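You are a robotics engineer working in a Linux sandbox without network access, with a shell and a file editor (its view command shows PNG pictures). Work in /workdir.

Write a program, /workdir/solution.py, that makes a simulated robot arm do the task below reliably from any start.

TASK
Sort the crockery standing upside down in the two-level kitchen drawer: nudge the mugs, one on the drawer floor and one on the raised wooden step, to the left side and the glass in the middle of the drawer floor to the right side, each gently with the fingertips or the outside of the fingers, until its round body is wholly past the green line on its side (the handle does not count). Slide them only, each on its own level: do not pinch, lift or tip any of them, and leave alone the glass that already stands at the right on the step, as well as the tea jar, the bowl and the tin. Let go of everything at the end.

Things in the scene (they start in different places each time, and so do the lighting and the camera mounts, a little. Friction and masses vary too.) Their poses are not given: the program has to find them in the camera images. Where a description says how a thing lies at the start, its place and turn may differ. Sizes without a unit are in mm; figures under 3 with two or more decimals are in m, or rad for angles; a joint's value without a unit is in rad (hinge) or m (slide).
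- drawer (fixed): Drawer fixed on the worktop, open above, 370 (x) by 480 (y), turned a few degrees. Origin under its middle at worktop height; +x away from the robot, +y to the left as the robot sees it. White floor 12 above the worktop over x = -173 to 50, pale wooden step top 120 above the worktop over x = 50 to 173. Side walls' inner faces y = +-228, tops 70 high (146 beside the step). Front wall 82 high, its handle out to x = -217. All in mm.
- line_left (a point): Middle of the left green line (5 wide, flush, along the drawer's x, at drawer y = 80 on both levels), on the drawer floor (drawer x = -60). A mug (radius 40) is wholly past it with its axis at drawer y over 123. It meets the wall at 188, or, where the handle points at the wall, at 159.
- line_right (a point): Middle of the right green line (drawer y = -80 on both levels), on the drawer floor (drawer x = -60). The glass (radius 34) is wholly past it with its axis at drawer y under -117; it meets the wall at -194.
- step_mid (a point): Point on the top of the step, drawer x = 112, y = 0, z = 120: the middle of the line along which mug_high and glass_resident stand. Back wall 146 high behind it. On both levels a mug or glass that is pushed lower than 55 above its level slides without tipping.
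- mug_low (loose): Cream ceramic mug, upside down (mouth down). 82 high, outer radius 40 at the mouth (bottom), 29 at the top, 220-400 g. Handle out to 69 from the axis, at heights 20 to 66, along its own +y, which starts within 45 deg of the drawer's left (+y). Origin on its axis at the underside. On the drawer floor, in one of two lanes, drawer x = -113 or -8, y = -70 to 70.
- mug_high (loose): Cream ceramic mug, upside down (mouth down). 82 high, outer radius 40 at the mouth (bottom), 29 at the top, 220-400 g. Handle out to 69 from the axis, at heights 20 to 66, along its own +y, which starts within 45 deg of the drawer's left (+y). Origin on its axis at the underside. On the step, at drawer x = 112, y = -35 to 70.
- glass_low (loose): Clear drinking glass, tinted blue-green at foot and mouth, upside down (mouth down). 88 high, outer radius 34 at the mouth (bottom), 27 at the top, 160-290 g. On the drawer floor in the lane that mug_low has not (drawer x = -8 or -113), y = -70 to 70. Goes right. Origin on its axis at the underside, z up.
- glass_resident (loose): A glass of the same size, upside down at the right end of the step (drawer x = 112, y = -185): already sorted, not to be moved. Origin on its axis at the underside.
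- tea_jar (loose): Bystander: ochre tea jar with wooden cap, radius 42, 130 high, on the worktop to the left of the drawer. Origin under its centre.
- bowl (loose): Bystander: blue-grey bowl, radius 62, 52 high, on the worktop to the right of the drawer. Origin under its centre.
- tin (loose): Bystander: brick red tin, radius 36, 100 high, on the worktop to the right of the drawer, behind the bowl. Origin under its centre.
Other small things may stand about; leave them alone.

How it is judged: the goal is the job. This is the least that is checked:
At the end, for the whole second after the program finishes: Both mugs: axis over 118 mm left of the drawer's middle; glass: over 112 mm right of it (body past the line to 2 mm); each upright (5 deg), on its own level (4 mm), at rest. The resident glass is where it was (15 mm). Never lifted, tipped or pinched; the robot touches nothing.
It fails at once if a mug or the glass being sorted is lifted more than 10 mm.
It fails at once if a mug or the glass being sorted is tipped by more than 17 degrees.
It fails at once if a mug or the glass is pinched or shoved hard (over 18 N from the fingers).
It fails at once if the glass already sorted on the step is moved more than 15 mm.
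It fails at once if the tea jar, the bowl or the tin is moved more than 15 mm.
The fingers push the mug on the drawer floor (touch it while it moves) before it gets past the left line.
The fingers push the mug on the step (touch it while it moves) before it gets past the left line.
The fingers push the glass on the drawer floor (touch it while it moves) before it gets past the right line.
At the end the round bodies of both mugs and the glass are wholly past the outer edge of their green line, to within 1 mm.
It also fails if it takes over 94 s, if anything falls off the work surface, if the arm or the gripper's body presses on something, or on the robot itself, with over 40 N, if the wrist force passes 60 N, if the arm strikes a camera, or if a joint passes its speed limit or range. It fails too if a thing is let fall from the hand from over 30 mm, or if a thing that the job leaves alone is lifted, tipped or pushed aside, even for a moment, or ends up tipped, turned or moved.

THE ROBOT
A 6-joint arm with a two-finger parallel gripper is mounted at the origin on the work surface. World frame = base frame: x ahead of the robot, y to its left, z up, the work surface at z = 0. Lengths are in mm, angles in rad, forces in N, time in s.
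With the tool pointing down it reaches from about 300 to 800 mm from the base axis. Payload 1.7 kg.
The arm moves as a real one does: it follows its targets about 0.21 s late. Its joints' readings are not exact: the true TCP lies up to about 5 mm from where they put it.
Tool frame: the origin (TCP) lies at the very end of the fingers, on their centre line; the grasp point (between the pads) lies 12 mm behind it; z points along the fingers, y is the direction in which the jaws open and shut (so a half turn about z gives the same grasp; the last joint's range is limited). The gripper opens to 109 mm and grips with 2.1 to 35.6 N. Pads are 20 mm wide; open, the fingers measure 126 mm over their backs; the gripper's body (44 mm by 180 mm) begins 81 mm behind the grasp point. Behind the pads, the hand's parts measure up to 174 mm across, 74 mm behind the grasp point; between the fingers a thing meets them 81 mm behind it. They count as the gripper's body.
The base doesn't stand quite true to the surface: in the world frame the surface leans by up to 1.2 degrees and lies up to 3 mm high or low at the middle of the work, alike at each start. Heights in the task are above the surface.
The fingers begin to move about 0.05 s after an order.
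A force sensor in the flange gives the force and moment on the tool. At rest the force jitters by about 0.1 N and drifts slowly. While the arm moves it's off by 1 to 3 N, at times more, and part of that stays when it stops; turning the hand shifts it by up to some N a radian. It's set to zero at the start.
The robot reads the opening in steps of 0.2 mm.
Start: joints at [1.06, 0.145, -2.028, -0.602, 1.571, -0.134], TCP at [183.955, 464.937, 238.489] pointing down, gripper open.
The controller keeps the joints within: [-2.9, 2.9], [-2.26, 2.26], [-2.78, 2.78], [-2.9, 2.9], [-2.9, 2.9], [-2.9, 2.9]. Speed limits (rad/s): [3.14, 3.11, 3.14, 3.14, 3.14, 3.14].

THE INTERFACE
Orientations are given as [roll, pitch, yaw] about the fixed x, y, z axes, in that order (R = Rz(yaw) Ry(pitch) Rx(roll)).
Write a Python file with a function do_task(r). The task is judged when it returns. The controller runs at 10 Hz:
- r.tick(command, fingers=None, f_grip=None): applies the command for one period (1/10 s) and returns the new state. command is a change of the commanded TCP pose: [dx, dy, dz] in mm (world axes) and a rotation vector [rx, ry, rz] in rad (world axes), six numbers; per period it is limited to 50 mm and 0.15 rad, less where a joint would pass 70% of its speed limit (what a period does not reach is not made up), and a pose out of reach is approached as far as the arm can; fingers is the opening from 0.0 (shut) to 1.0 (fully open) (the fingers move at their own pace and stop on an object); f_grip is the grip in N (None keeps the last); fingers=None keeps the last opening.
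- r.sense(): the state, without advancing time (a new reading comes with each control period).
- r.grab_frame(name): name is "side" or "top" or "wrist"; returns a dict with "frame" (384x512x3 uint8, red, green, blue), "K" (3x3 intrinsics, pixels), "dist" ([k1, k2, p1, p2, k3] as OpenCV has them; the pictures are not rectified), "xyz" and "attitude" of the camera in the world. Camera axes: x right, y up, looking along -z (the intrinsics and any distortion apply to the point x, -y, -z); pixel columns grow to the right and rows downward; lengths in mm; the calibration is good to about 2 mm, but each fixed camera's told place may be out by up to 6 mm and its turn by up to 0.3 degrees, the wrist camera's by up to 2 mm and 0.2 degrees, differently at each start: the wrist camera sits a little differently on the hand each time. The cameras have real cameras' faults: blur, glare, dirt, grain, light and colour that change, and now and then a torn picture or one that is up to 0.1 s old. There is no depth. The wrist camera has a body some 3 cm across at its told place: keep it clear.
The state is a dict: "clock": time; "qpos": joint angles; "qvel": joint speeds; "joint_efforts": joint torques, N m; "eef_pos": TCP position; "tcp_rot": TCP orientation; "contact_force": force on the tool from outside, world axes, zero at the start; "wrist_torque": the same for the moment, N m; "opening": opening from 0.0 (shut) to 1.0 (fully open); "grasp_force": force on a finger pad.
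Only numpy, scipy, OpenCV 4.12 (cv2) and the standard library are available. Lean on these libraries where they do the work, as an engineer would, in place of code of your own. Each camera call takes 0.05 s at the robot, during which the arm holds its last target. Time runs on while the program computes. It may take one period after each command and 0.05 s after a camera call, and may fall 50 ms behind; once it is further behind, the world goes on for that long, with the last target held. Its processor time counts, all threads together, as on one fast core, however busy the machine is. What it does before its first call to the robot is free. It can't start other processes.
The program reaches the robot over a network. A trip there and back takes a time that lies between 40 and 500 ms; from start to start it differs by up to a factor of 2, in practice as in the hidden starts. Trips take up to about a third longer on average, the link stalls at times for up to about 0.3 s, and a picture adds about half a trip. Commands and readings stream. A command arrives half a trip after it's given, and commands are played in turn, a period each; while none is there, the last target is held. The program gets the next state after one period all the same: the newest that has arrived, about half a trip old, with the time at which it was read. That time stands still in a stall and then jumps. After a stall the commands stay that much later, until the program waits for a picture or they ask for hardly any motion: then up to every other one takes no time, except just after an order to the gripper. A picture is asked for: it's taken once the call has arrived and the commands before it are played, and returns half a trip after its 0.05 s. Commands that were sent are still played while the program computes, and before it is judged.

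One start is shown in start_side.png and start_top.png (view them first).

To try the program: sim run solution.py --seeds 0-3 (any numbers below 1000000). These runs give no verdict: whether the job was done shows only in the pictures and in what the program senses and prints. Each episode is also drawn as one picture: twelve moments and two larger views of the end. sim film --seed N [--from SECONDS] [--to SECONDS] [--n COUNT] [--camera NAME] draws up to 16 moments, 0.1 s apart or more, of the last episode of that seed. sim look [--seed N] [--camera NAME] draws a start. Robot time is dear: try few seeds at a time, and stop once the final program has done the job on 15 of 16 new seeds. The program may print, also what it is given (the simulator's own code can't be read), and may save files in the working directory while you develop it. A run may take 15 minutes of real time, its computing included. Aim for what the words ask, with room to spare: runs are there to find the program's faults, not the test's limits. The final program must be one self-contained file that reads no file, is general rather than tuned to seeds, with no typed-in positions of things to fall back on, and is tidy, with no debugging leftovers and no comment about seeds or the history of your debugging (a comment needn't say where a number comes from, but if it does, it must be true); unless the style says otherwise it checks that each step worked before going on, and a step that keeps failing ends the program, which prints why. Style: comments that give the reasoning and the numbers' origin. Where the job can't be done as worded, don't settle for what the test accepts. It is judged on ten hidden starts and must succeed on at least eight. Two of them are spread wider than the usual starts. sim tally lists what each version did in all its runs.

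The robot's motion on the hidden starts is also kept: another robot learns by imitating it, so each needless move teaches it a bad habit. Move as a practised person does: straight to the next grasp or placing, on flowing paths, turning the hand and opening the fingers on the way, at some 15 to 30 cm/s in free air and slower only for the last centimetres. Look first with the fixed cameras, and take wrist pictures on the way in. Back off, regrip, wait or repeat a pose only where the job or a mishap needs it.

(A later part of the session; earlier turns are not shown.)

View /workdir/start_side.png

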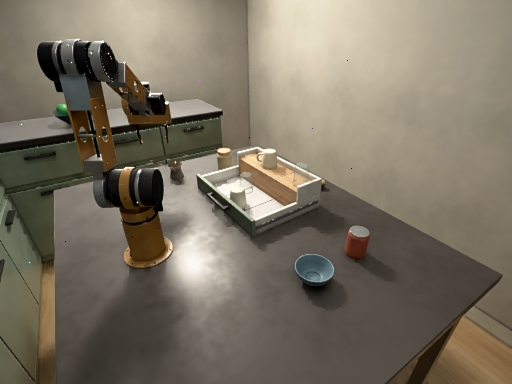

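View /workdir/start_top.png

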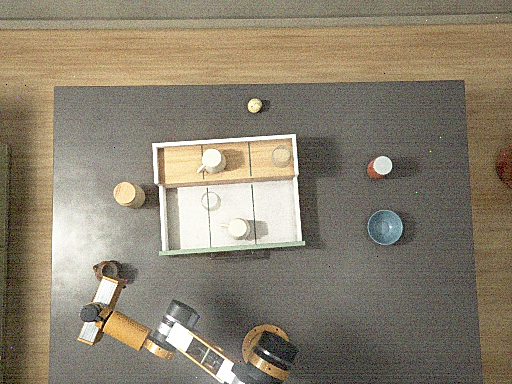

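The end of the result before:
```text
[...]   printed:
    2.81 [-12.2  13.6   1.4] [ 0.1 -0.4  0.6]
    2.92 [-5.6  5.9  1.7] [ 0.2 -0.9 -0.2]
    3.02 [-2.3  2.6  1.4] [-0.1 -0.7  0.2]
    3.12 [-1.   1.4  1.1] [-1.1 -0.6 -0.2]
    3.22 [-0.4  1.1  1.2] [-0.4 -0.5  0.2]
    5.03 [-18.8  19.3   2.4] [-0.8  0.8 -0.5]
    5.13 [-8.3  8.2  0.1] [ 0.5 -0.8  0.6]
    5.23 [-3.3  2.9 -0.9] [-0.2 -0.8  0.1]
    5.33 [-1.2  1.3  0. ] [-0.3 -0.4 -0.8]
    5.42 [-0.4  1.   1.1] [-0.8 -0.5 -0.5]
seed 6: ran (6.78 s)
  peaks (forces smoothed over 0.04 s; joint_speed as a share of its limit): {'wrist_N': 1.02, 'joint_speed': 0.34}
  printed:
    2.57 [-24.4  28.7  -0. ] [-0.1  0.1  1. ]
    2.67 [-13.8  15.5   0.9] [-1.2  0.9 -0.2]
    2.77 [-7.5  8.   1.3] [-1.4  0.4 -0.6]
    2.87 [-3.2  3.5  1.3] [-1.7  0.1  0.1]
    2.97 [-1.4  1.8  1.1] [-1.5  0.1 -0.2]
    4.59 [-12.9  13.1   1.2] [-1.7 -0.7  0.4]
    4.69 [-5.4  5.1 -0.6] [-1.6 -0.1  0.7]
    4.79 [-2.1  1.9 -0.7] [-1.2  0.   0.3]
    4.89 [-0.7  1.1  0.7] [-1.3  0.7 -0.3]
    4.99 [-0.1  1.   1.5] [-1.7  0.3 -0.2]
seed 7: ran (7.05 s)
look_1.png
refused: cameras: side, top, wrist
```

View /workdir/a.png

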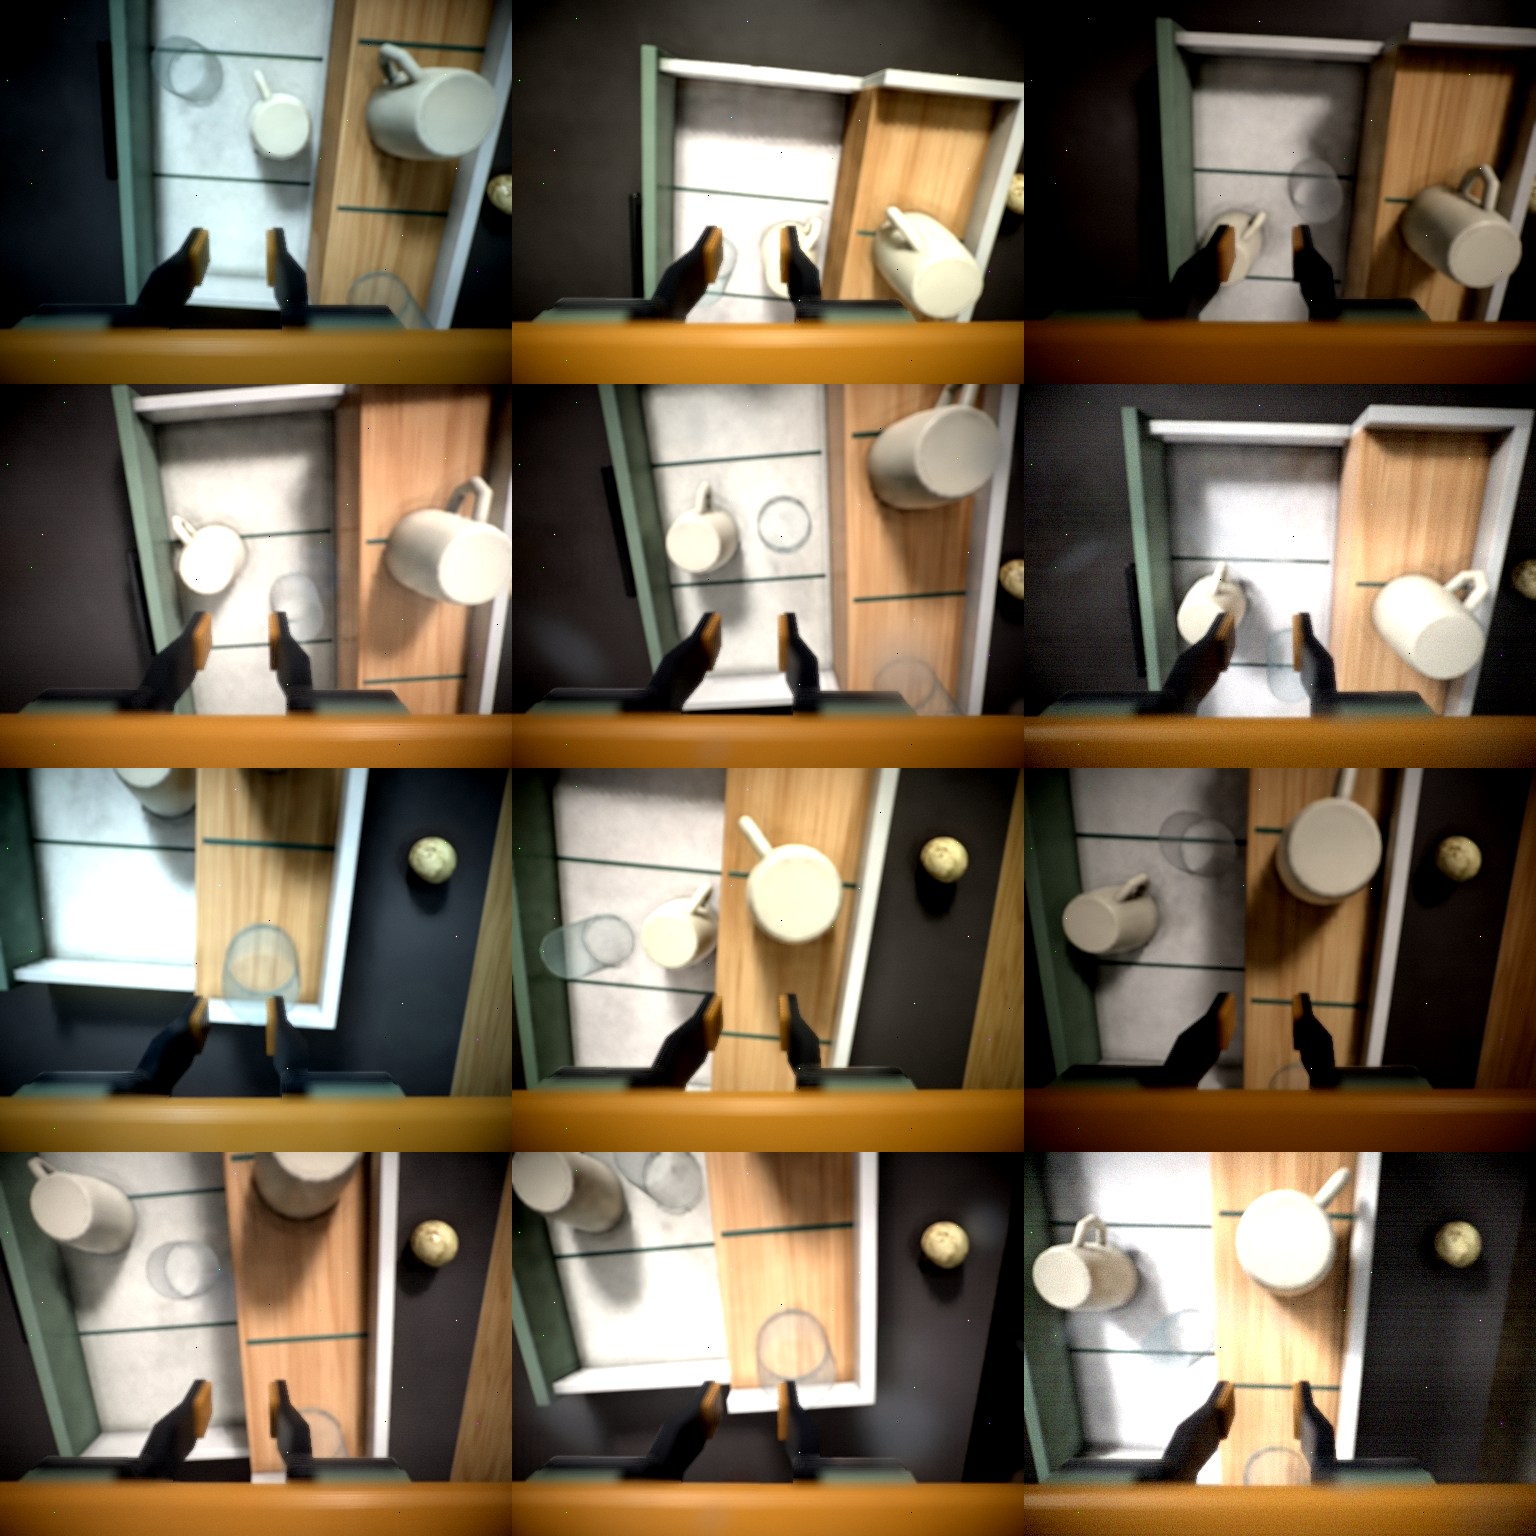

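```bash
cd /workdir; ls data; cat > vis.py <<'E'
import cv2
import numpy as np
from scipy.optimize import least_squares
from scipy.spatial.transform import Rotation

FLOOR_Z, STEP_Z = 12.0, 120.0

class View:
    def __init__(self, shot):
        self.K, self.dist = np.array(shot["K"], float), np.array(shot["dist"], float)
        self.xyz = np.array(shot["xyz"], float)
        self.R = Rotation.from_euler("xyz", shot["attitude"]).as_matrix() * [1, -1, -1]
        self.rgb = cv2.GaussianBlur(shot["frame"].astype(np.float32), (0, 0), 0.7)
        self.pose = None
    def project(self, pts, pose=None):
        pose = self.pose if pose is None else pose
        M = Rotation.from_rotvec(pose[3:]).as_matrix().T @ self.R
        c = pts @ M + (pose[:3] - self.xyz) @ self.R
        depth = np.maximum(c[..., 2], 1.0)
        x, y = c[..., 0] / depth, c[..., 1] / depth
        k1, k2, p1, p2, k3 = self.dist
        r2 = np.minimum(x * x + y * y, 1.3)
        k = 1 + r2 * (k1 + r2 * (k2 + r2 * k3))
        u = x * k + 2 * p1 * x * y + p2 * (r2 + 2 * x * x)
        v = y * k + 2 * p2 * x * y + p1 * (r2 + 2 * y * y)
        return np.stack([self.K[0, 0] * u + self.K[0, 2], self.K[1, 1] * v + self.K[1, 2]], -1)

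def sample(img, uv):
    flat = uv.reshape(-1, uv.shape[-2], 2).astype(np.float32)
    out = cv2.remap(img, flat, None, cv2.INTER_LINEAR, borderMode=cv2.BORDER_CONSTANT)
    return out.reshape(uv.shape[:-1] + img.shape[2:])

def rough_drawer(top):
    cell = 8.0
    xs, ys = np.arange(100, 1050, cell), np.arange(-600, 600, cell)
    grid = np.stack(np.broadcast_arrays(xs[:, None], ys[None], 90.0), -1)
    plan = sample(cv2.GaussianBlur(top.rgb,(0,0),1), top.project(grid, np.zeros(6)))
    plan = np.dstack([plan.mean(2), 2*(plan[..., 0] - plan[..., 2])])
    tx, ty = np.meshgrid(np.arange(-29, 30) * cell, np.arange(-36, 37) * cell, indexing="ij")
    best = (-1, None)
    for yaw in np.radians(np.arange(-24, 25, 2)):
        x, y = tx * np.cos(yaw) + ty * np.sin(yaw), ty * np.cos(yaw) - tx * np.sin(yaw)
        box = (abs(x) < 187) & (abs(y) < 242)
        wood = (x > 40) & (x < 178) & (abs(y) < 230)
        t = np.dstack([120.0 * box - 35.0 * wood, 140.0 * wood]).astype(np.float32)
        _, s, _, (j, i) = cv2.minMaxLoc(cv2.matchTemplate(plan, t, cv2.TM_CCOEFF_NORMED))
        if s > best[0]:
            best = (s, np.array([xs[i + 29], ys[j + 36], 0, 0, 0, yaw]))
    return best
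E
cat > t1.py <<'E'
import pickle,glob,time
from vis import *
D=[pickle.load(open(f,'rb')) for f in sorted(glob.glob('data/p1_*'))]
E=[]
for s in (1,-1):
    E+=[((-170,80*s,12),(45,80*s,12)),((55,80*s,120),(170,80*s,120)),((-173,240*s,70),(50,240*s,70)),((-173,228*s,70),(50,228*s,70)),((50,240*s,146),(185,240*s,146)),((50,228*s,146),(173,228*s,146))]
E+=[((x,-240,z),(x,240,z)) for x,z in[(-185,82),(-173,82),(-173,12),(50,12),(50,120),(173,120),(173,146),(185,146)]]
T=[]
for d in D:
    v=View(d['top']);t=time.time();s,p=rough_drawer(v);print(s,p,time.time()-t)
    for sh,k,o in ((d['top'],4,None),(d['w'][0][0],2,np.zeros(2))):
        v=View(sh);v.pose=p
        if o is None:o=np.round(v.project(np.array([0,0,80.]))-[128,96])
        x,y=o.astype(int);im=cv2.resize(sh['frame'][y:y+768//k,x:x+1024//k],None,fx=k,fy=k,interpolation=cv2.INTER_CUBIC)
        for a,b in E:
            for q in (v.project(np.linspace(a,b,25))-o+.5)*k-.5: cv2.circle(im,tuple(np.round(q).astype(int)),1,(255,0,0),-1)
        T.append(im)
    f,s=d['w'][0][:2];R=Rotation.from_euler('xyz',s['tcp_rot']);print(R.inv().apply(f['xyz']-s['eef_pos']),(R.inv()*Rotation.from_euler('xyz',f['attitude'])).as_euler('xyz'),s['opening'],s['qpos'])
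cv2.imwrite('a.png',np.vstack([np.hstack(T[i:i+2]) for i in (2,8)])[...,::-1])
E
python3 t1.py
```

View /workdir/a.png

```text
p0_289763.pkl
p0_301153.pkl
p0_307423.pkl
p0_314176.pkl
p1_286677.pkl
p1_290795.pkl
p1_299781.pkl
p1_300094.pkl
p1_321745.pkl
p1_326930.pkl
0.8407612442970276 [ 5.64000000e+02  1.20000000e+02  0.00000000e+00  0.00000000e+00
  0.00000000e+00 -6.98131701e-02] 0.05269765853881836
[  70.38474331   13.55522332 -162.60525005] [2.88839554e+00 8.42850571e-04 1.57207058e+00] 0.30005515719801434 [-0.01235488  0.155458   -1.88564412 -0.47125825  1.57264567 -1.58363059]
0.8386525511741638 [ 5.56000000e+02 -6.40000000e+01  0.00000000e+00  0.00000000e+00
  0.00000000e+00 -1.04719755e-01] 0.044289350509643555
[  70.31970401   13.68602973 -162.61138279] [2.88840870e+00 7.56391831e-04 1.57179305e+00] 0.30005515719801434 [-0.0126268   0.15590292 -1.88516754 -0.47108878  1.57274037 -1.5838593 ]
0.7528114318847656 [ 5.80000000e+02 -3.20000000e+01  0.00000000e+00  0.00000000e+00
  0.00000000e+00 -6.98131701e-02] 0.04459333419799805
[  70.35746198   13.64372331 -162.65903892] [2.88840961e+00 8.88966502e-04 1.57178006e+00] 0.30005515719801434 [-0.01267735  0.15607425 -1.8851065  -0.47106255  1.57266439 -1.58386289]
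0.5756853222846985 [5.96000000e+02 8.00000000e+00 0.00000000e+00 0.00000000e+00
 0.00000000e+00 6.98131701e-02] 0.04720354080200195
[  70.34357375   13.67988221 -162.62354346] [2.88841364e+00 8.08566169e-04 1.57173662e+00] 0.30005515719801434 [-0.01266281  0.15596039 -1.88516393 -0.47105084  1.57269795 -1.58383159]
0.8222545981407166 [5.64000000e+02 1.04000000e+02 0.00000000e+00 0.00000000e+00
 0.00000000e+00 6.98131701e-02] 0.041359901428222656
[  70.46715248   13.62601819 -162.29981705] [2.88847636e+00 2.43931817e-04 1.57271770e+00] 0.30005515719801434 [-0.01231666  0.15564833 -1.88536894 -0.47098399  1.5727686  -1.58336329]
0.8228741884231567 [ 5.4800000e+02 -4.0000000e+01  0.0000000e+00  0.0000000e+00
  0.0000000e+00 -3.4906585e-02] 0.041029930114746094
[  70.38708717   13.59396519 -162.5793913 ] [2.88839009e+00 7.29496443e-04 1.57196511e+00] 0.30005515719801434 [-0.01227032  0.1553721  -1.88578498 -0.47124771  1.57266368 -1.58357315]
```

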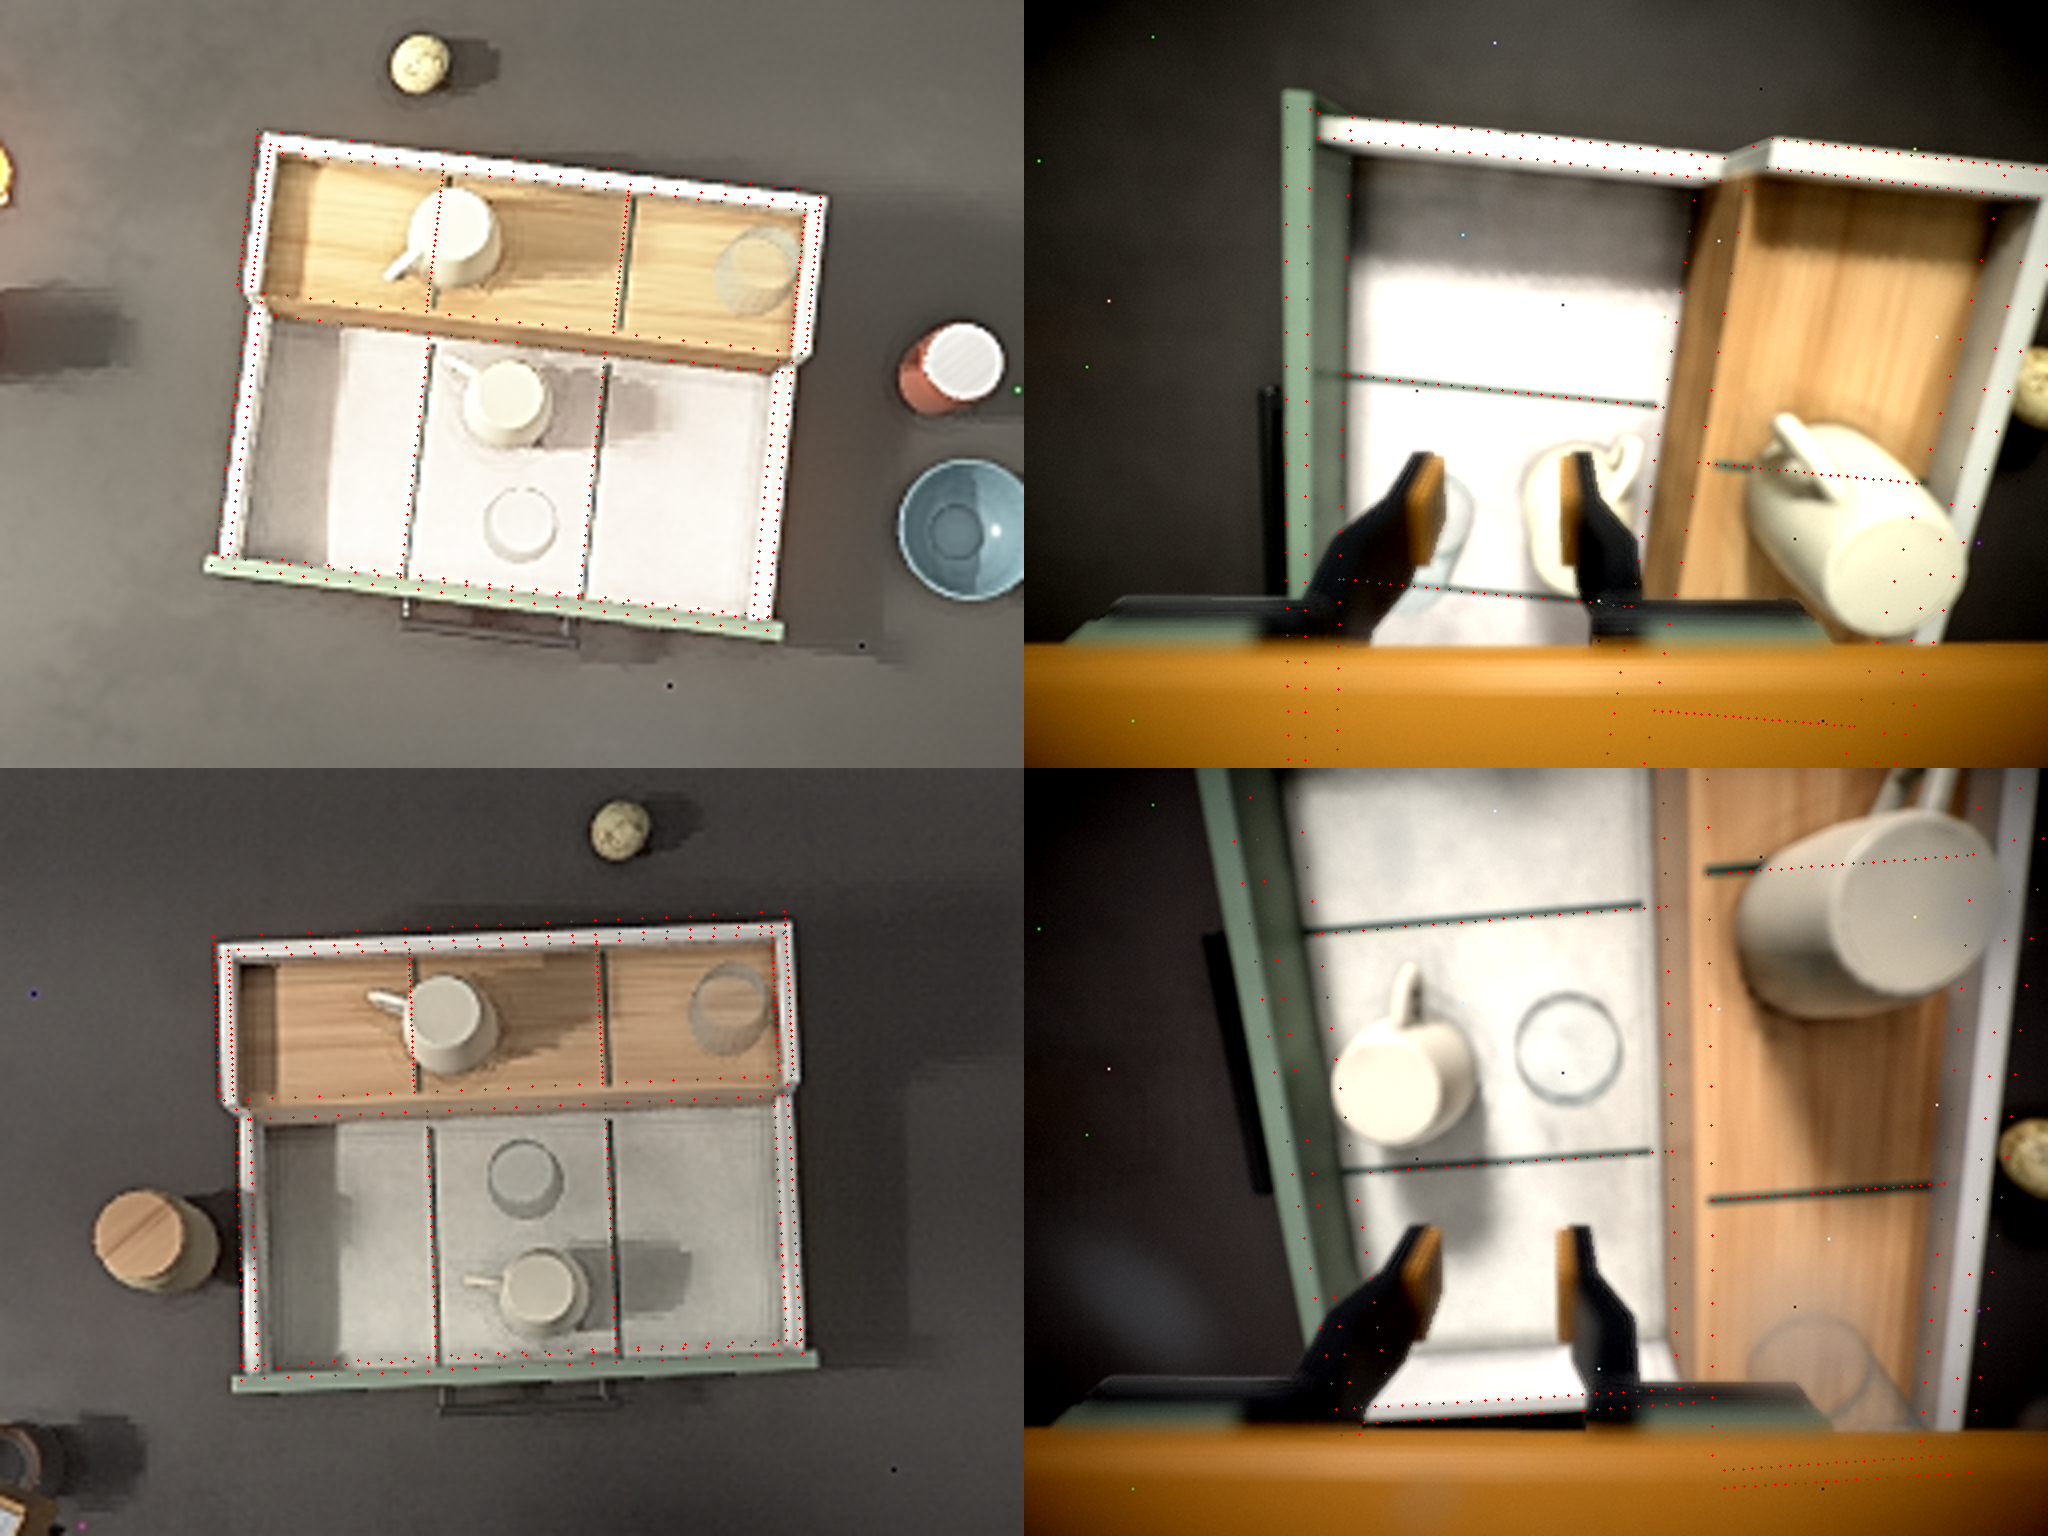

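```bash
cd /workdir; cat > vis.py <<'E'
"""Sort the upside-down crockery in the two-level drawer by sliding it.

Seeing: a model of the drawer is fitted to every picture, and the crockery is
measured against that fit, in the drawer's frame.  The cameras' mounting errors
therefore drop out of the crockery's places.  The drawer's own pose, including
the height and lean of the worktop, comes from a wrist picture on the way in.

Pushing: the jaws stay a little apart, side by side across the push.  The two
fingertips then touch the back of the round body like a V, so it cannot roll off
sideways, and the gap is far too narrow to take it between the pads.

Order: step mug to the left, glass to the right, floor mug to the left, so that
each push ends on the side where the next begins.

Lengths are in mm.  Unless a name says "world", points are in the drawer's frame.
"""
from dataclasses import dataclass

import cv2
import numpy as np
from scipy.ndimage import gaussian_filter1d
from scipy.optimize import least_squares
from scipy.spatial.transform import Rotation

# ---- The scene, from the task's description ---------------------------------
FLOOR_Z, STEP_Z = 12.0, 120.0
STEP_X = 50.0                           # the step's riser
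FLOOR_LANES, STEP_LANE = (-113.0, -8.0), 112.0
LINE_Y, LINE_WIDTH = 80.0, 5.0


@dataclass(frozen=True)
class Shape:
    """A cone standing on its mouth, and where it belongs."""
    r_mouth: float
    r_top: float
    height: float
    clear: bool
    side: int                           # +1 goes left, -1 goes right
    goal_y: float

    def radius(self, height):
        return self.r_mouth + (self.r_top - self.r_mouth) * height / self.height


# A mug is past its line at 123 and its handle can meet the wall at 159: aim
# between them.  The glass is past at -117 and has room as far as -194.
MUG = Shape(40.0, 29.0, 82.0, clear=False, side=1, goal_y=140.0)
GLASS = Shape(34.0, 27.0, 88.0, clear=True, side=-1, goal_y=-145.0)


@dataclass
class Piece:
    name: str
    shape: Shape
    level: float
    xy: np.ndarray


class StepFailed(Exception):
    """A step did not work; the message says why."""


# ---- Pictures ---------------------------------------------------------------
# Pixels that the fingers and the palm cover in a wrist picture at the pushing
# gap, read off such pictures and widened for the play in the camera's mount.
HAND_OUTLINE = np.array([
    (0, 292), (136, 292), (160, 254), (193, 219), (227, 219), (225, 270), (200, 312),
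    (264, 312), (252, 280), (252, 219), (285, 219), (308, 270), (310, 292),
    (410, 292), (425, 312), (511, 312), (511, 383), (0, 383)], np.int32)


def sample(image, uv):
    """Interpolate an image at the pixels uv[..., 2]; zero outside it."""
    flat = uv.reshape(-1, uv.shape[-2], 2).astype(np.float32)
    values = cv2.remap(image, flat, None, cv2.INTER_LINEAR)
    return values.reshape(uv.shape[:-1] + image.shape[2:])


def points(x, y, z):
    return np.stack(np.broadcast_arrays(x, y, z), -1)


class View:
    """One picture, its camera, and the drawer's pose as this picture shows it."""

    def __init__(self, shot, on_wrist):
        self.K, self.dist = np.array(shot["K"]), np.array(shot["dist"])
        self.world_xyz = np.array(shot["xyz"])
        # Flipping y and z turns the told camera axes into OpenCV's.
        self.axes = Rotation.from_euler("xyz", shot["attitude"]).as_matrix() * [1, -1, -1]
        self.rgb = cv2.GaussianBlur(shot["frame"].astype(np.float32), (0, 0), 0.7)
        self.usable = np.zeros(self.rgb.shape[:2], np.float32)
        self.usable[2:-2, 2:-2] = 1
        if on_wrist:
            cv2.fillPoly(self.usable, [HAND_OUTLINE], 0)
        self.edges = self.edge_field(1.0 if on_wrist else 0.3)
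        self.pose = np.zeros(6)         # world position and rotation vector

    def edge_field(self, blur):
        """Edge direction per pixel, as (cos, sin) of twice the gradient's angle.

        The length saturates just above the picture's own grain, so the faint
        rim of a glass counts nearly as much as a hard shadow, and it does not
        matter which side of an edge is the brighter.
        """
        image = cv2.GaussianBlur(np.sqrt(self.rgb + 10), (0, 0), blur)
        # Cream on white differs in hue rather than in brightness.
        image = cv2.transform(image, np.array([[1 / 3, 1 / 3, 1 / 3], [0.7, 0, -0.7]]))
        gx, gy = (cv2.Sobel(image, -1, dx, 1 - dx, scale=1 / 8) for dx in (1, 0))
        xx, yy, xy = (cv2.GaussianBlur(p[..., 0] + p[..., 1], (0, 0), 0.6 + blur / 2)
                      for p in (gx * gx, gy * gy, gx * gy))
        grain = max(3 * np.median((xx + yy)[::4, ::4]), 1e-3)
        scale = self.usable / (xx + yy + grain)
        return np.dstack([(xx - yy) * scale, 2 * xy * scale])

    def eye(self):
        """The camera's place in the drawer's frame."""
        return Rotation.from_rotvec(self.pose[3:]).inv().apply(self.world_xyz - self.pose[:3])

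    def project(self, pts, pose=None):
        """Pixels of drawer points (cv2.projectPoints' model, without its costly Jacobian)."""
        pose = self.pose if pose is None else pose
        turn = Rotation.from_rotvec(pose[3:]).as_matrix().T @ self.axes
        cam = pts @ turn + (pose[:3] - self.world_xyz) @ self.axes
        depth = np.maximum(cam[..., 2], 1.0)
        x, y = cam[..., 0] / depth, cam[..., 1] / depth
        k1, k2, p1, p2, k3 = self.dist
        r2 = np.minimum(x * x + y * y, 1.3)     # the polynomial holds only inside the frame
        k = 1 + r2 * (k1 + r2 * (k2 + r2 * k3))
        u = x * k + 2 * p1 * x * y + p2 * (r2 + 2 * x * x)
        v = y * k + 2 * p2 * x * y + p1 * (r2 + 2 * y * y)
        return np.stack([self.K[0, 0] * u + self.K[0, 2], self.K[1, 1] * v + self.K[1, 2]], -1)


# ---- Finding the drawer -----------------------------------------------------
def rough_drawer_pose(top):
    """Match a plan of the drawer (bright box, wooden band) to the rectified top picture."""
    cell = 8.0
    xs, ys = np.arange(100, 1050, cell), np.arange(-600, 600, cell)     # the arm's reach
    grid = points(xs[:, None], ys[None], 90.0)      # between the low and the high wall tops
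    plan = sample(cv2.GaussianBlur(top.rgb, (0, 0), 1), top.project(grid, np.zeros(6)))
    plan = np.dstack([plan.mean(2), 2 * (plan[..., 0] - plan[..., 2])])
    rows, cols = 29, 36                 # half the template: the drawer and 50 mm around it
    tx, ty = np.mgrid[-rows:rows + 1, -cols:cols + 1] * cell

    def detail(image):                  # takes out glare on the worktop
        return image - cv2.blur(image, (13, 13))

    plan, matches = detail(plan), []
    for yaw in np.radians(np.arange(-24, 25, 2)):
        x, y = tx * np.cos(yaw) + ty * np.sin(yaw), ty * np.cos(yaw) - tx * np.sin(yaw)
        box = (abs(x) < 187) & (abs(y) < 242)
        wood = (x > 40) & (x < 178) & (abs(y) < 230)
        template = np.dstack([120.0 * box - 35.0 * wood, 140.0 * wood]).astype(np.float32)
        match = cv2.matchTemplate(plan, detail(template), cv2.TM_CCOEFF_NORMED)
        _, score, _, (j, i) = cv2.minMaxLoc(match)
        matches.append((score, [xs[i + rows], ys[j + cols], 0, 0, 0, yaw]))
    return np.array(max(matches)[1])


def drawer_marks(eye):
    """Points on the drawer's straight marks: place, direction along, across, kind.

    Across a "rim" the picture gets brighter (worktop to wall top), across "wood"
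    it gets more orange (floor to step), and a "line" is a dark stripe.
    """
    # The wood begins at the riser's foot if the camera sees the riser, else at its top.
    wood_z = FLOOR_Z if eye[0] < STEP_X else STEP_Z
    marks = [("wood", (STEP_X, -215, wood_z), (STEP_X, 215, wood_z), (1, 0, 0)),
             ("rim", (185, -230, 146), (185, 230, 146), (-1, 0, 0)),
             ("rim", (-189, -230, 82), (-189, 230, 82), (1, 0, 0))]
    for s in (1, -1):
        marks += [("line", (-160, s * LINE_Y, FLOOR_Z), (35, s * LINE_Y, FLOOR_Z), (0, 1, 0)),
                  ("line", (62, s * LINE_Y, STEP_Z), (162, s * LINE_Y, STEP_Z), (0, 1, 0)),
                  ("rim", (-160, s * 240, 70), (30, s * 240, 70), (0, -s, 0)),
                  ("rim", (60, s * 240, 146), (175, s * 240, 146), (0, -s, 0))]
    table = []
    for kind, start, end, across in marks:
        span = np.subtract(end, start)
        length = np.linalg.norm(span)
        spacing = 6 if kind == "line" else 12       # glare shifts an edge but not a stripe
        table += [(p, span / length, across, kind)
                  for p in np.linspace(start, end, int(length / spacing))]
    return [np.array(column) for column in zip(*table)]


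def find_marks(view, reach):
    """Look for each mark within `reach` pixels of where view.pose puts it.

    Returns the found marks' drawer points, pixels and pixel normals, and how
    many marks lie in the usable part of the picture.
    """
    pts, along, across, kind = drawer_marks(view.eye())
    uv = view.project(pts)
    normal = (view.project(pts + along) - uv)[:, ::-1] * [1, -1]
    sign = np.sign(np.sum(normal * (view.project(pts + across) - uv), 1))
    normal *= (sign / (np.linalg.norm(normal, axis=1) + 1e-9))[:, None]
    pad, step = 8, 0.5                  # samples kept beyond the reach for the filters
    offsets = np.arange(-reach / step - pad, reach / step + pad + 1) * step
    scans = uv[:, None] + normal[:, None] * offsets[:, None]
    red, green, blue = np.moveaxis(np.log(sample(view.rgb, scans) + 60), -1, 0)
    response = np.select(
        [(kind == "line")[:, None], (kind == "wood")[:, None]],
        [3 * gaussian_filter1d(gaussian_filter1d(red, 2.5, order=1), 2.5, order=1),
         gaussian_filter1d(red - blue, 2, order=1)],
        gaussian_filter1d(green, 2, order=1))[:, pad:-pad]
    in_view = sample(view.usable, scans).min(1) > 0.99
    found = in_view & (response.max(1) > 0.008)
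    pixels = uv + normal * offsets[pad + response.argmax(1), None]
    return pts[found], pixels[found], normal[found], in_view.sum()


def fit_drawer(view, guess, spread, reaches):
    """Refine view.pose from a guess good to `spread`; say whether the picture bears it out."""
    view.pose = guess
    for reach in reaches:
        pts, pixels, normal, in_view = find_marks(view, reach)
        if len(pts) < 15:
            return False

        def misses(pose):
            return np.sum((view.project(pts, pose) - pixels) * normal, 1)

        view.pose = least_squares(
            lambda pose: np.r_[misses(pose), (pose - guess) / spread], view.pose,
            x_scale=spread, loss="soft_l1", f_scale=0.7, xtol=1e-5, ftol=1e-3).x
    view.q = (np.sum(abs(misses(view.pose)) < 1.5), in_view)
    return np.sum(abs(misses(view.pose)) < 1.5) > 0.5 * in_view


# ---- Finding the crockery ---------------------------------------------------
def outline_evidence(view, shape, level, places):
    """For a cone at each place: the length of outline that edges bear out, and that in view."""
    eye = view.eye()
    base = points(places[:, :1], places[:, 1:], level)
    to_eye = eye - base
    bearing = np.arctan2(to_eye[..., 1], to_eye[..., 0])
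    # The cone's side faces the camera within this angle of the bearing to it.
    facing = np.arccos(np.clip(shape.radius(eye[2] - level)
                               / (np.hypot(to_eye[..., 0], to_eye[..., 1]) + 1e-6), -1, 1))

    def surface(angle, height):
        radius = shape.radius(height)
        return base + points(radius * np.cos(angle), radius * np.sin(angle), height)

    # The outline as short strokes: the top ring, the mouth ring, the two flanks.
    ring = np.linspace(0, 2 * np.pi, 33)[None]
    heights = np.linspace(0, shape.height, 9)[None]
    mouth_seen = shape.clear | (np.cos((ring[:, 1:] + ring[:, :-1]) / 2 - bearing) >= np.cos(facing))
    curves = [(surface(ring, shape.height), 1), (surface(ring, 0.0), mouth_seen),
              (surface(bearing + facing, heights), facing < np.pi),
              (surface(bearing - facing, heights), facing < np.pi)]
    support = length = 0
    for curve, seen in curves:
        uv = view.project(curve)
        middle = (uv[:, 1:] + uv[:, :-1]) / 2
        du, dv = np.moveaxis(np.diff(uv, axis=1), -1, 0)
        stroke = np.hypot(du, dv) + 1e-6
        edge = sample(view.edges, middle)
        agreement = ((dv * dv - du * du) * edge[..., 0] - 2 * du * dv * edge[..., 1]) / stroke
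        support = support + np.sum(seen * agreement, 1)
        length = length + np.sum(seen * stroke * sample(view.usable, middle), 1)
    mm_per_pixel = np.linalg.norm(to_eye[:, 0], axis=1) / view.K[0, 0]
    return np.array([support, length]) * mm_per_pixel


def locate(views, shape, level, centre, half_range):
    """Best place for a cone in a box, and the share of its outline found there (at most 1)."""
    for half, step in ((half_range, 3.0), ((3, 3), 0.75)):
        places = centre + np.mgrid[-half[0]:half[0] + 0.1:step,
                                   -half[1]:half[1] + 0.1:step].reshape(2, -1).T
        support, length = sum(outline_evidence(v, shape, level, places) for v in views)
        share = support / np.maximum(length, 100)   # a short arc alone proves little
        centre = places[share.argmax()]
    return centre, share.max()

TOP_SPREAD = np.array([20, 20, 1, 0.003, 0.003, 0.05])
WRIST_SPREAD = np.array([15, 15, 5, 0.015, 0.015, 0.02])
E
cat > draw.py <<'E'
import cv2,numpy as np
def draw(M,v,sh,objs,top):
    k=3 if top else 1.25
    if top:
        o=np.round(v.project(np.array([0,0,80.]))-[106,80]);x,y=o.astype(int)
        im=cv2.resize(sh['frame'][y:y+160,x:x+214],None,fx=k,fy=k,interpolation=cv2.INTER_CUBIC)[:,:640].copy()
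    else: o=0;im=cv2.resize(sh['frame'],None,fx=k,fy=k)
    def dots(P,c):
        for q in (v.project(P)-o+.5)*k-.5: cv2.circle(im,tuple(np.round(np.clip(q,-9,2000)).astype(int)),1,c,-1)
    dots(M.drawer_marks(v.eye())[0][::2],(255,0,0))
    a=np.linspace(0,6.28,20)
    for s,l,xy in objs:
        for h in (0,s.height): dots(M.points(xy[0]+s.radius(h)*np.cos(a),xy[1]+s.radius(h)*np.sin(a),l+h),(0,0,255) if s.clear else (255,0,255))
    return im
def sheet(T,n,f):
    T=T+[np.zeros_like(T[0])]*(-len(T)%n)
    cv2.imwrite(f,np.vstack([np.hstack(T[i:i+n]) for i in range(0,len(T),n)])[...,::-1])
E
cat > t2.py <<'E'
import pickle,glob,time
import vis as M
from vis import *
from draw import *
np.set_printoptions(precision=2,suppress=True,linewidth=170)
T=[]
for f in sorted(glob.glob('data/p1_*'))+sorted(glob.glob('data/p0_*')):
    d=pickle.load(open(f,'rb'));sh=d['top'] if 'w' in d else d['top'][0]
    t=time.process_time();v=View(sh,False);g=rough_drawer_pose(v);ok=fit_drawer(v,g,TOP_SPREAD,(5,2));t1=time.process_time()
    print(f,ok,v.q,v.pose[:3],np.degrees(v.pose[3:]),(v.pose-g)[:2])
    L={(s,x):locate([v],s,l,np.array([x,0]),(15,120)) for s,l,x in [(MUG,120,112),(MUG,12,-8),(GLASS,12,-113),(MUG,12,-113),(GLASS,12,-8)]}
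    print('  ',[(p,round(float(s),2)) for p,s in L.values()],round(t1-t,2),round(time.process_time()-t1,2))
    a,b=max([(-8,-113),(-113,-8)],key=lambda ab:L[MUG,ab[0]][1]+L[GLASS,ab[1]][1])
    O=[(MUG,120,L[MUG,112][0]),(MUG,12,L[MUG,a][0]),(GLASS,12,L[GLASS,b][0])]
    T.append(draw(M,v,sh,O,1))
    for w in d.get('w',[]):
        t=time.process_time();u=View(w[0],True);ok=fit_drawer(u,v.pose,WRIST_SPREAD,(24,8,3))
        R=[locate([u],s,l,xy,(12,12)) for s,l,xy in O]
        print('   w',ok,u.q,(u.pose-v.pose)[:2],u.pose[2:3],np.degrees(u.pose[3:]),*[(r[0]-o[2],round(float(r[1]),2)) for r,o in zip(R,O)],round(time.process_time()-t,2))
        T.append(draw(M,u,w[0],O,0))
sheet(T[9:18],3,'a.jpg')
E
python3 t2.py | sed 's/np.int64//g;s/array//g'
```

View /workdir/a.jpg

```text
data/p1_286677.pkl True ((255), (255)) [562.32 116.39   3.34] [ 0.05 -0.07 -3.75] [-1.68 -3.61]
   [(([111.25,  18.  ]), 0.76), (([-8.  , -5.25]), 0.56), (([-115.25,   48.  ]), 0.7), (([-114.5,   52.5]), 0.6), (([-8.  , -5.25]), 0.49)] 0.07 0.03
   w True ((163), (163)) [0.2 4.7] [3.78] [ 0.48 -0.35 -3.53] (([0., 0.]), 0.59) (([ 1.5 , -0.75]), 0.55) (([1.5, 3. ]), 0.62) 0.03
   w True ((93), (98)) [0.36 5.14] [6.16] [ 1.02 -0.74 -3.28] (([  3.75, -15.  ]), 0.24) (([-1.5 ,  0.75]), 0.78) (([ -9., -15.]), 0.0) 0.03
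data/p1_290795.pkl True ((243), (255)) [552.66 -67.97   0.13] [ 0.02 -0.03 -6.16] [-3.34 -3.97]
   [(([114.25,  66.75]), 0.7), (([-6.5 ,  5.25]), 0.63), (([-114.5 ,  -17.25]), 0.62), (([-110.75,  -17.25]), 0.55), (([-6.5,  7.5]), 0.57)] 0.06 0.03
   w True ((114), (133)) [7.36 4.91] [1.49] [ 0.37  0.06 -5.57] (([-1.5,  0. ]), 0.65) (([ -4.5, -12. ]), 0.49) (([ 9. , 10.5]), 0.27) 0.03
   w True ((96), (113)) [8.71 4.19] [0.46] [ 0.53 -0.88 -5.48] (([0. , 4.5]), 0.81) (([-0.75,  3.  ]), 0.42) (([2.25, 0.75]), 0.61) 0.03
data/p1_299781.pkl True ((239), (255)) [574.03 -34.86   1.41] [ 0.06 -0.   -3.38] [-5.97 -2.86]
   [(([115.  ,  59.25]), 0.59), (([   1., -111.]), 0.22), (([-118.25,  -19.5 ]), 0.33), (([-116.,  -15.]), 0.33), (([-11.  ,  69.75]), 0.32)] 0.06 0.03
   w True ((116), (133)) [3.36 5.02] [1.5] [ 0.51 -0.08 -2.93] (([-2.25,  0.75]), 0.64) (([-2.25, -7.5 ]), 0.47) (([-1.5,  0. ]), 0.51) 0.03
   w True ((123), (138)) [5.52 5.3 ] [1.97] [ 0.52 -1.38 -2.71] (([ 2.25, -0.75]), 0.87) (([-1.5, -1.5]), 0.59) (([ 0.  , -0.75]), 0.44) 0.03
data/p1_300094.pkl True ((171), (255)) [591.1    4.68   9.17] [0.   0.13 3.59] [-4.9  -3.32]
   [(([113.5,  67.5]), 0.3), (([ 8.5 , 45.75]), 0.17), (([-113.,   54.]), 0.12), (([-108.5,   57. ]), 0.1), (([10. , 46.5]), 0.19)] 0.07 0.03
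   w True ((99), (124)) [-3.35  2.43] [2.97] [ 0.52 -0.19  3.86] (([0. , 1.5]), 0.64) (([-3.75, -0.75]), 0.61) (([6.75, 1.5 ]), 0.11) 0.03
   w True ((120), (133)) [-1.16  2.76] [4.06] [ 0.3  -1.56  4.  ] (([ 3.  , -0.75]), 0.77) (([-3.  ,  0.75]), 0.62) (([-6. , -1.5]), 0.15) 0.03
data/p1_321745.pkl True ((242), (255)) [556.39  99.86   4.43] [ 0.05 -0.1   3.65] [-7.61 -4.14]
   [(([109.75,  49.5 ]), 0.77), (([-8.75, -2.25]), 0.82), (([-106.25,  -12.  ]), 0.65), (([-112.25,  -13.5 ]), 0.65), (([-9.5, -3. ]), 0.84)] 0.06 0.03
   w True ((159), (171)) [0.12 5.42] [3.75] [ 0.45 -0.56  3.99] (([-0.75,  0.  ]), 0.63) (([2.25, 0.  ]), 0.54) (([-1.5,  0. ]), 0.76) 0.03
   w True ((98), (99)) [0.86 6.05] [5.27] [ 0.87 -0.83  4.2 ] (([-15., -15.]), 0.0) (([ 2.25, -0.75]), 0.76) (([ 2.25, -5.25]), 0.56) 0.03
data/p1_326930.pkl True ((242), (255)) [543.8  -38.72   1.79] [ 0.03  0.19 -1.6 ] [-4.2   1.28]
   [(([116.5 ,  51.75]), 0.58), (([-11.  , -48.75]), 0.24), (([-112.25,   18.75]), 0.37), (([-107.75,   18.75]), 0.41), (([ -8.  , -51.75]), 0.29)] 0.06 0.03
   w True ((125), (140)) [4.26 7.9 ] [4.01] [ 0.43 -0.54 -1.58] (([-0.75, -0.75]), 0.65) (([-5.25, -3.75]), 0.56) (([ 2.25, -3.75]), 0.2) 0.03
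   w True ((100), (120)) [5.85 7.87] [2.41] [ 0.77 -0.46 -1.39] (([-3.75,  2.25]), 0.71) (([-4.5 ,  2.25]), 0.6) (([3.  , 2.25]), 0.1) 0.03
data/p0_289763.pkl True ((208), (255)) [550.1  -51.9    1.05] [ 0.07 -4.1   6.04] [ 2.1 -3.9]
   [(([117.25,  -5.25]), 0.78), (([-11. , -67.5]), 0.8), (([-120.5,  -10.5]), 0.86), (([-121.25,   -9.  ]), 0.66), (([-10.25, -71.25]), 0.74)] 0.06 0.03
data/p0_301153.pkl True ((255), (255)) [589.55  61.57   6.34] [ 0.07 -0.05 -5.71] [-6.45 -2.43]
   [(([112.75,   9.75]), 0.67), (([-10.25,  23.25]), 0.53), (([-113.  ,   32.25]), 0.53), (([-112.25,   36.  ]), 0.51), (([-10.25,  20.25]), 0.43)] 0.06 0.03
data/p0_307423.pkl True ((233), (255)) [529.5   -2.07   2.89] [ 0.06 -0.05 -6.99] [-2.5  -2.07]
   [(([108.25,  40.5 ]), 0.72), (([-8.  , 60.75]), 0.55), (([-111.5 ,   51.75]), 0.6), (([-119.,   48.]), 0.48), (([-9.5 , 62.25]), 0.49)] 0.06 0.03
data/p0_314176.pkl True ((240), (255)) [589.71  13.64   3.35] [ 0.01 -0.03  1.07] [-6.29 -2.36]
   [(([113.5,  42. ]), 0.7), (([ -7.25, -52.5 ]), 0.61), (([-117.5 ,   -8.25]), 0.58), (([-113.75,   -9.75]), 0.52), (([ -6.5, -51. ]), 0.57)] 0.06 0.03
```

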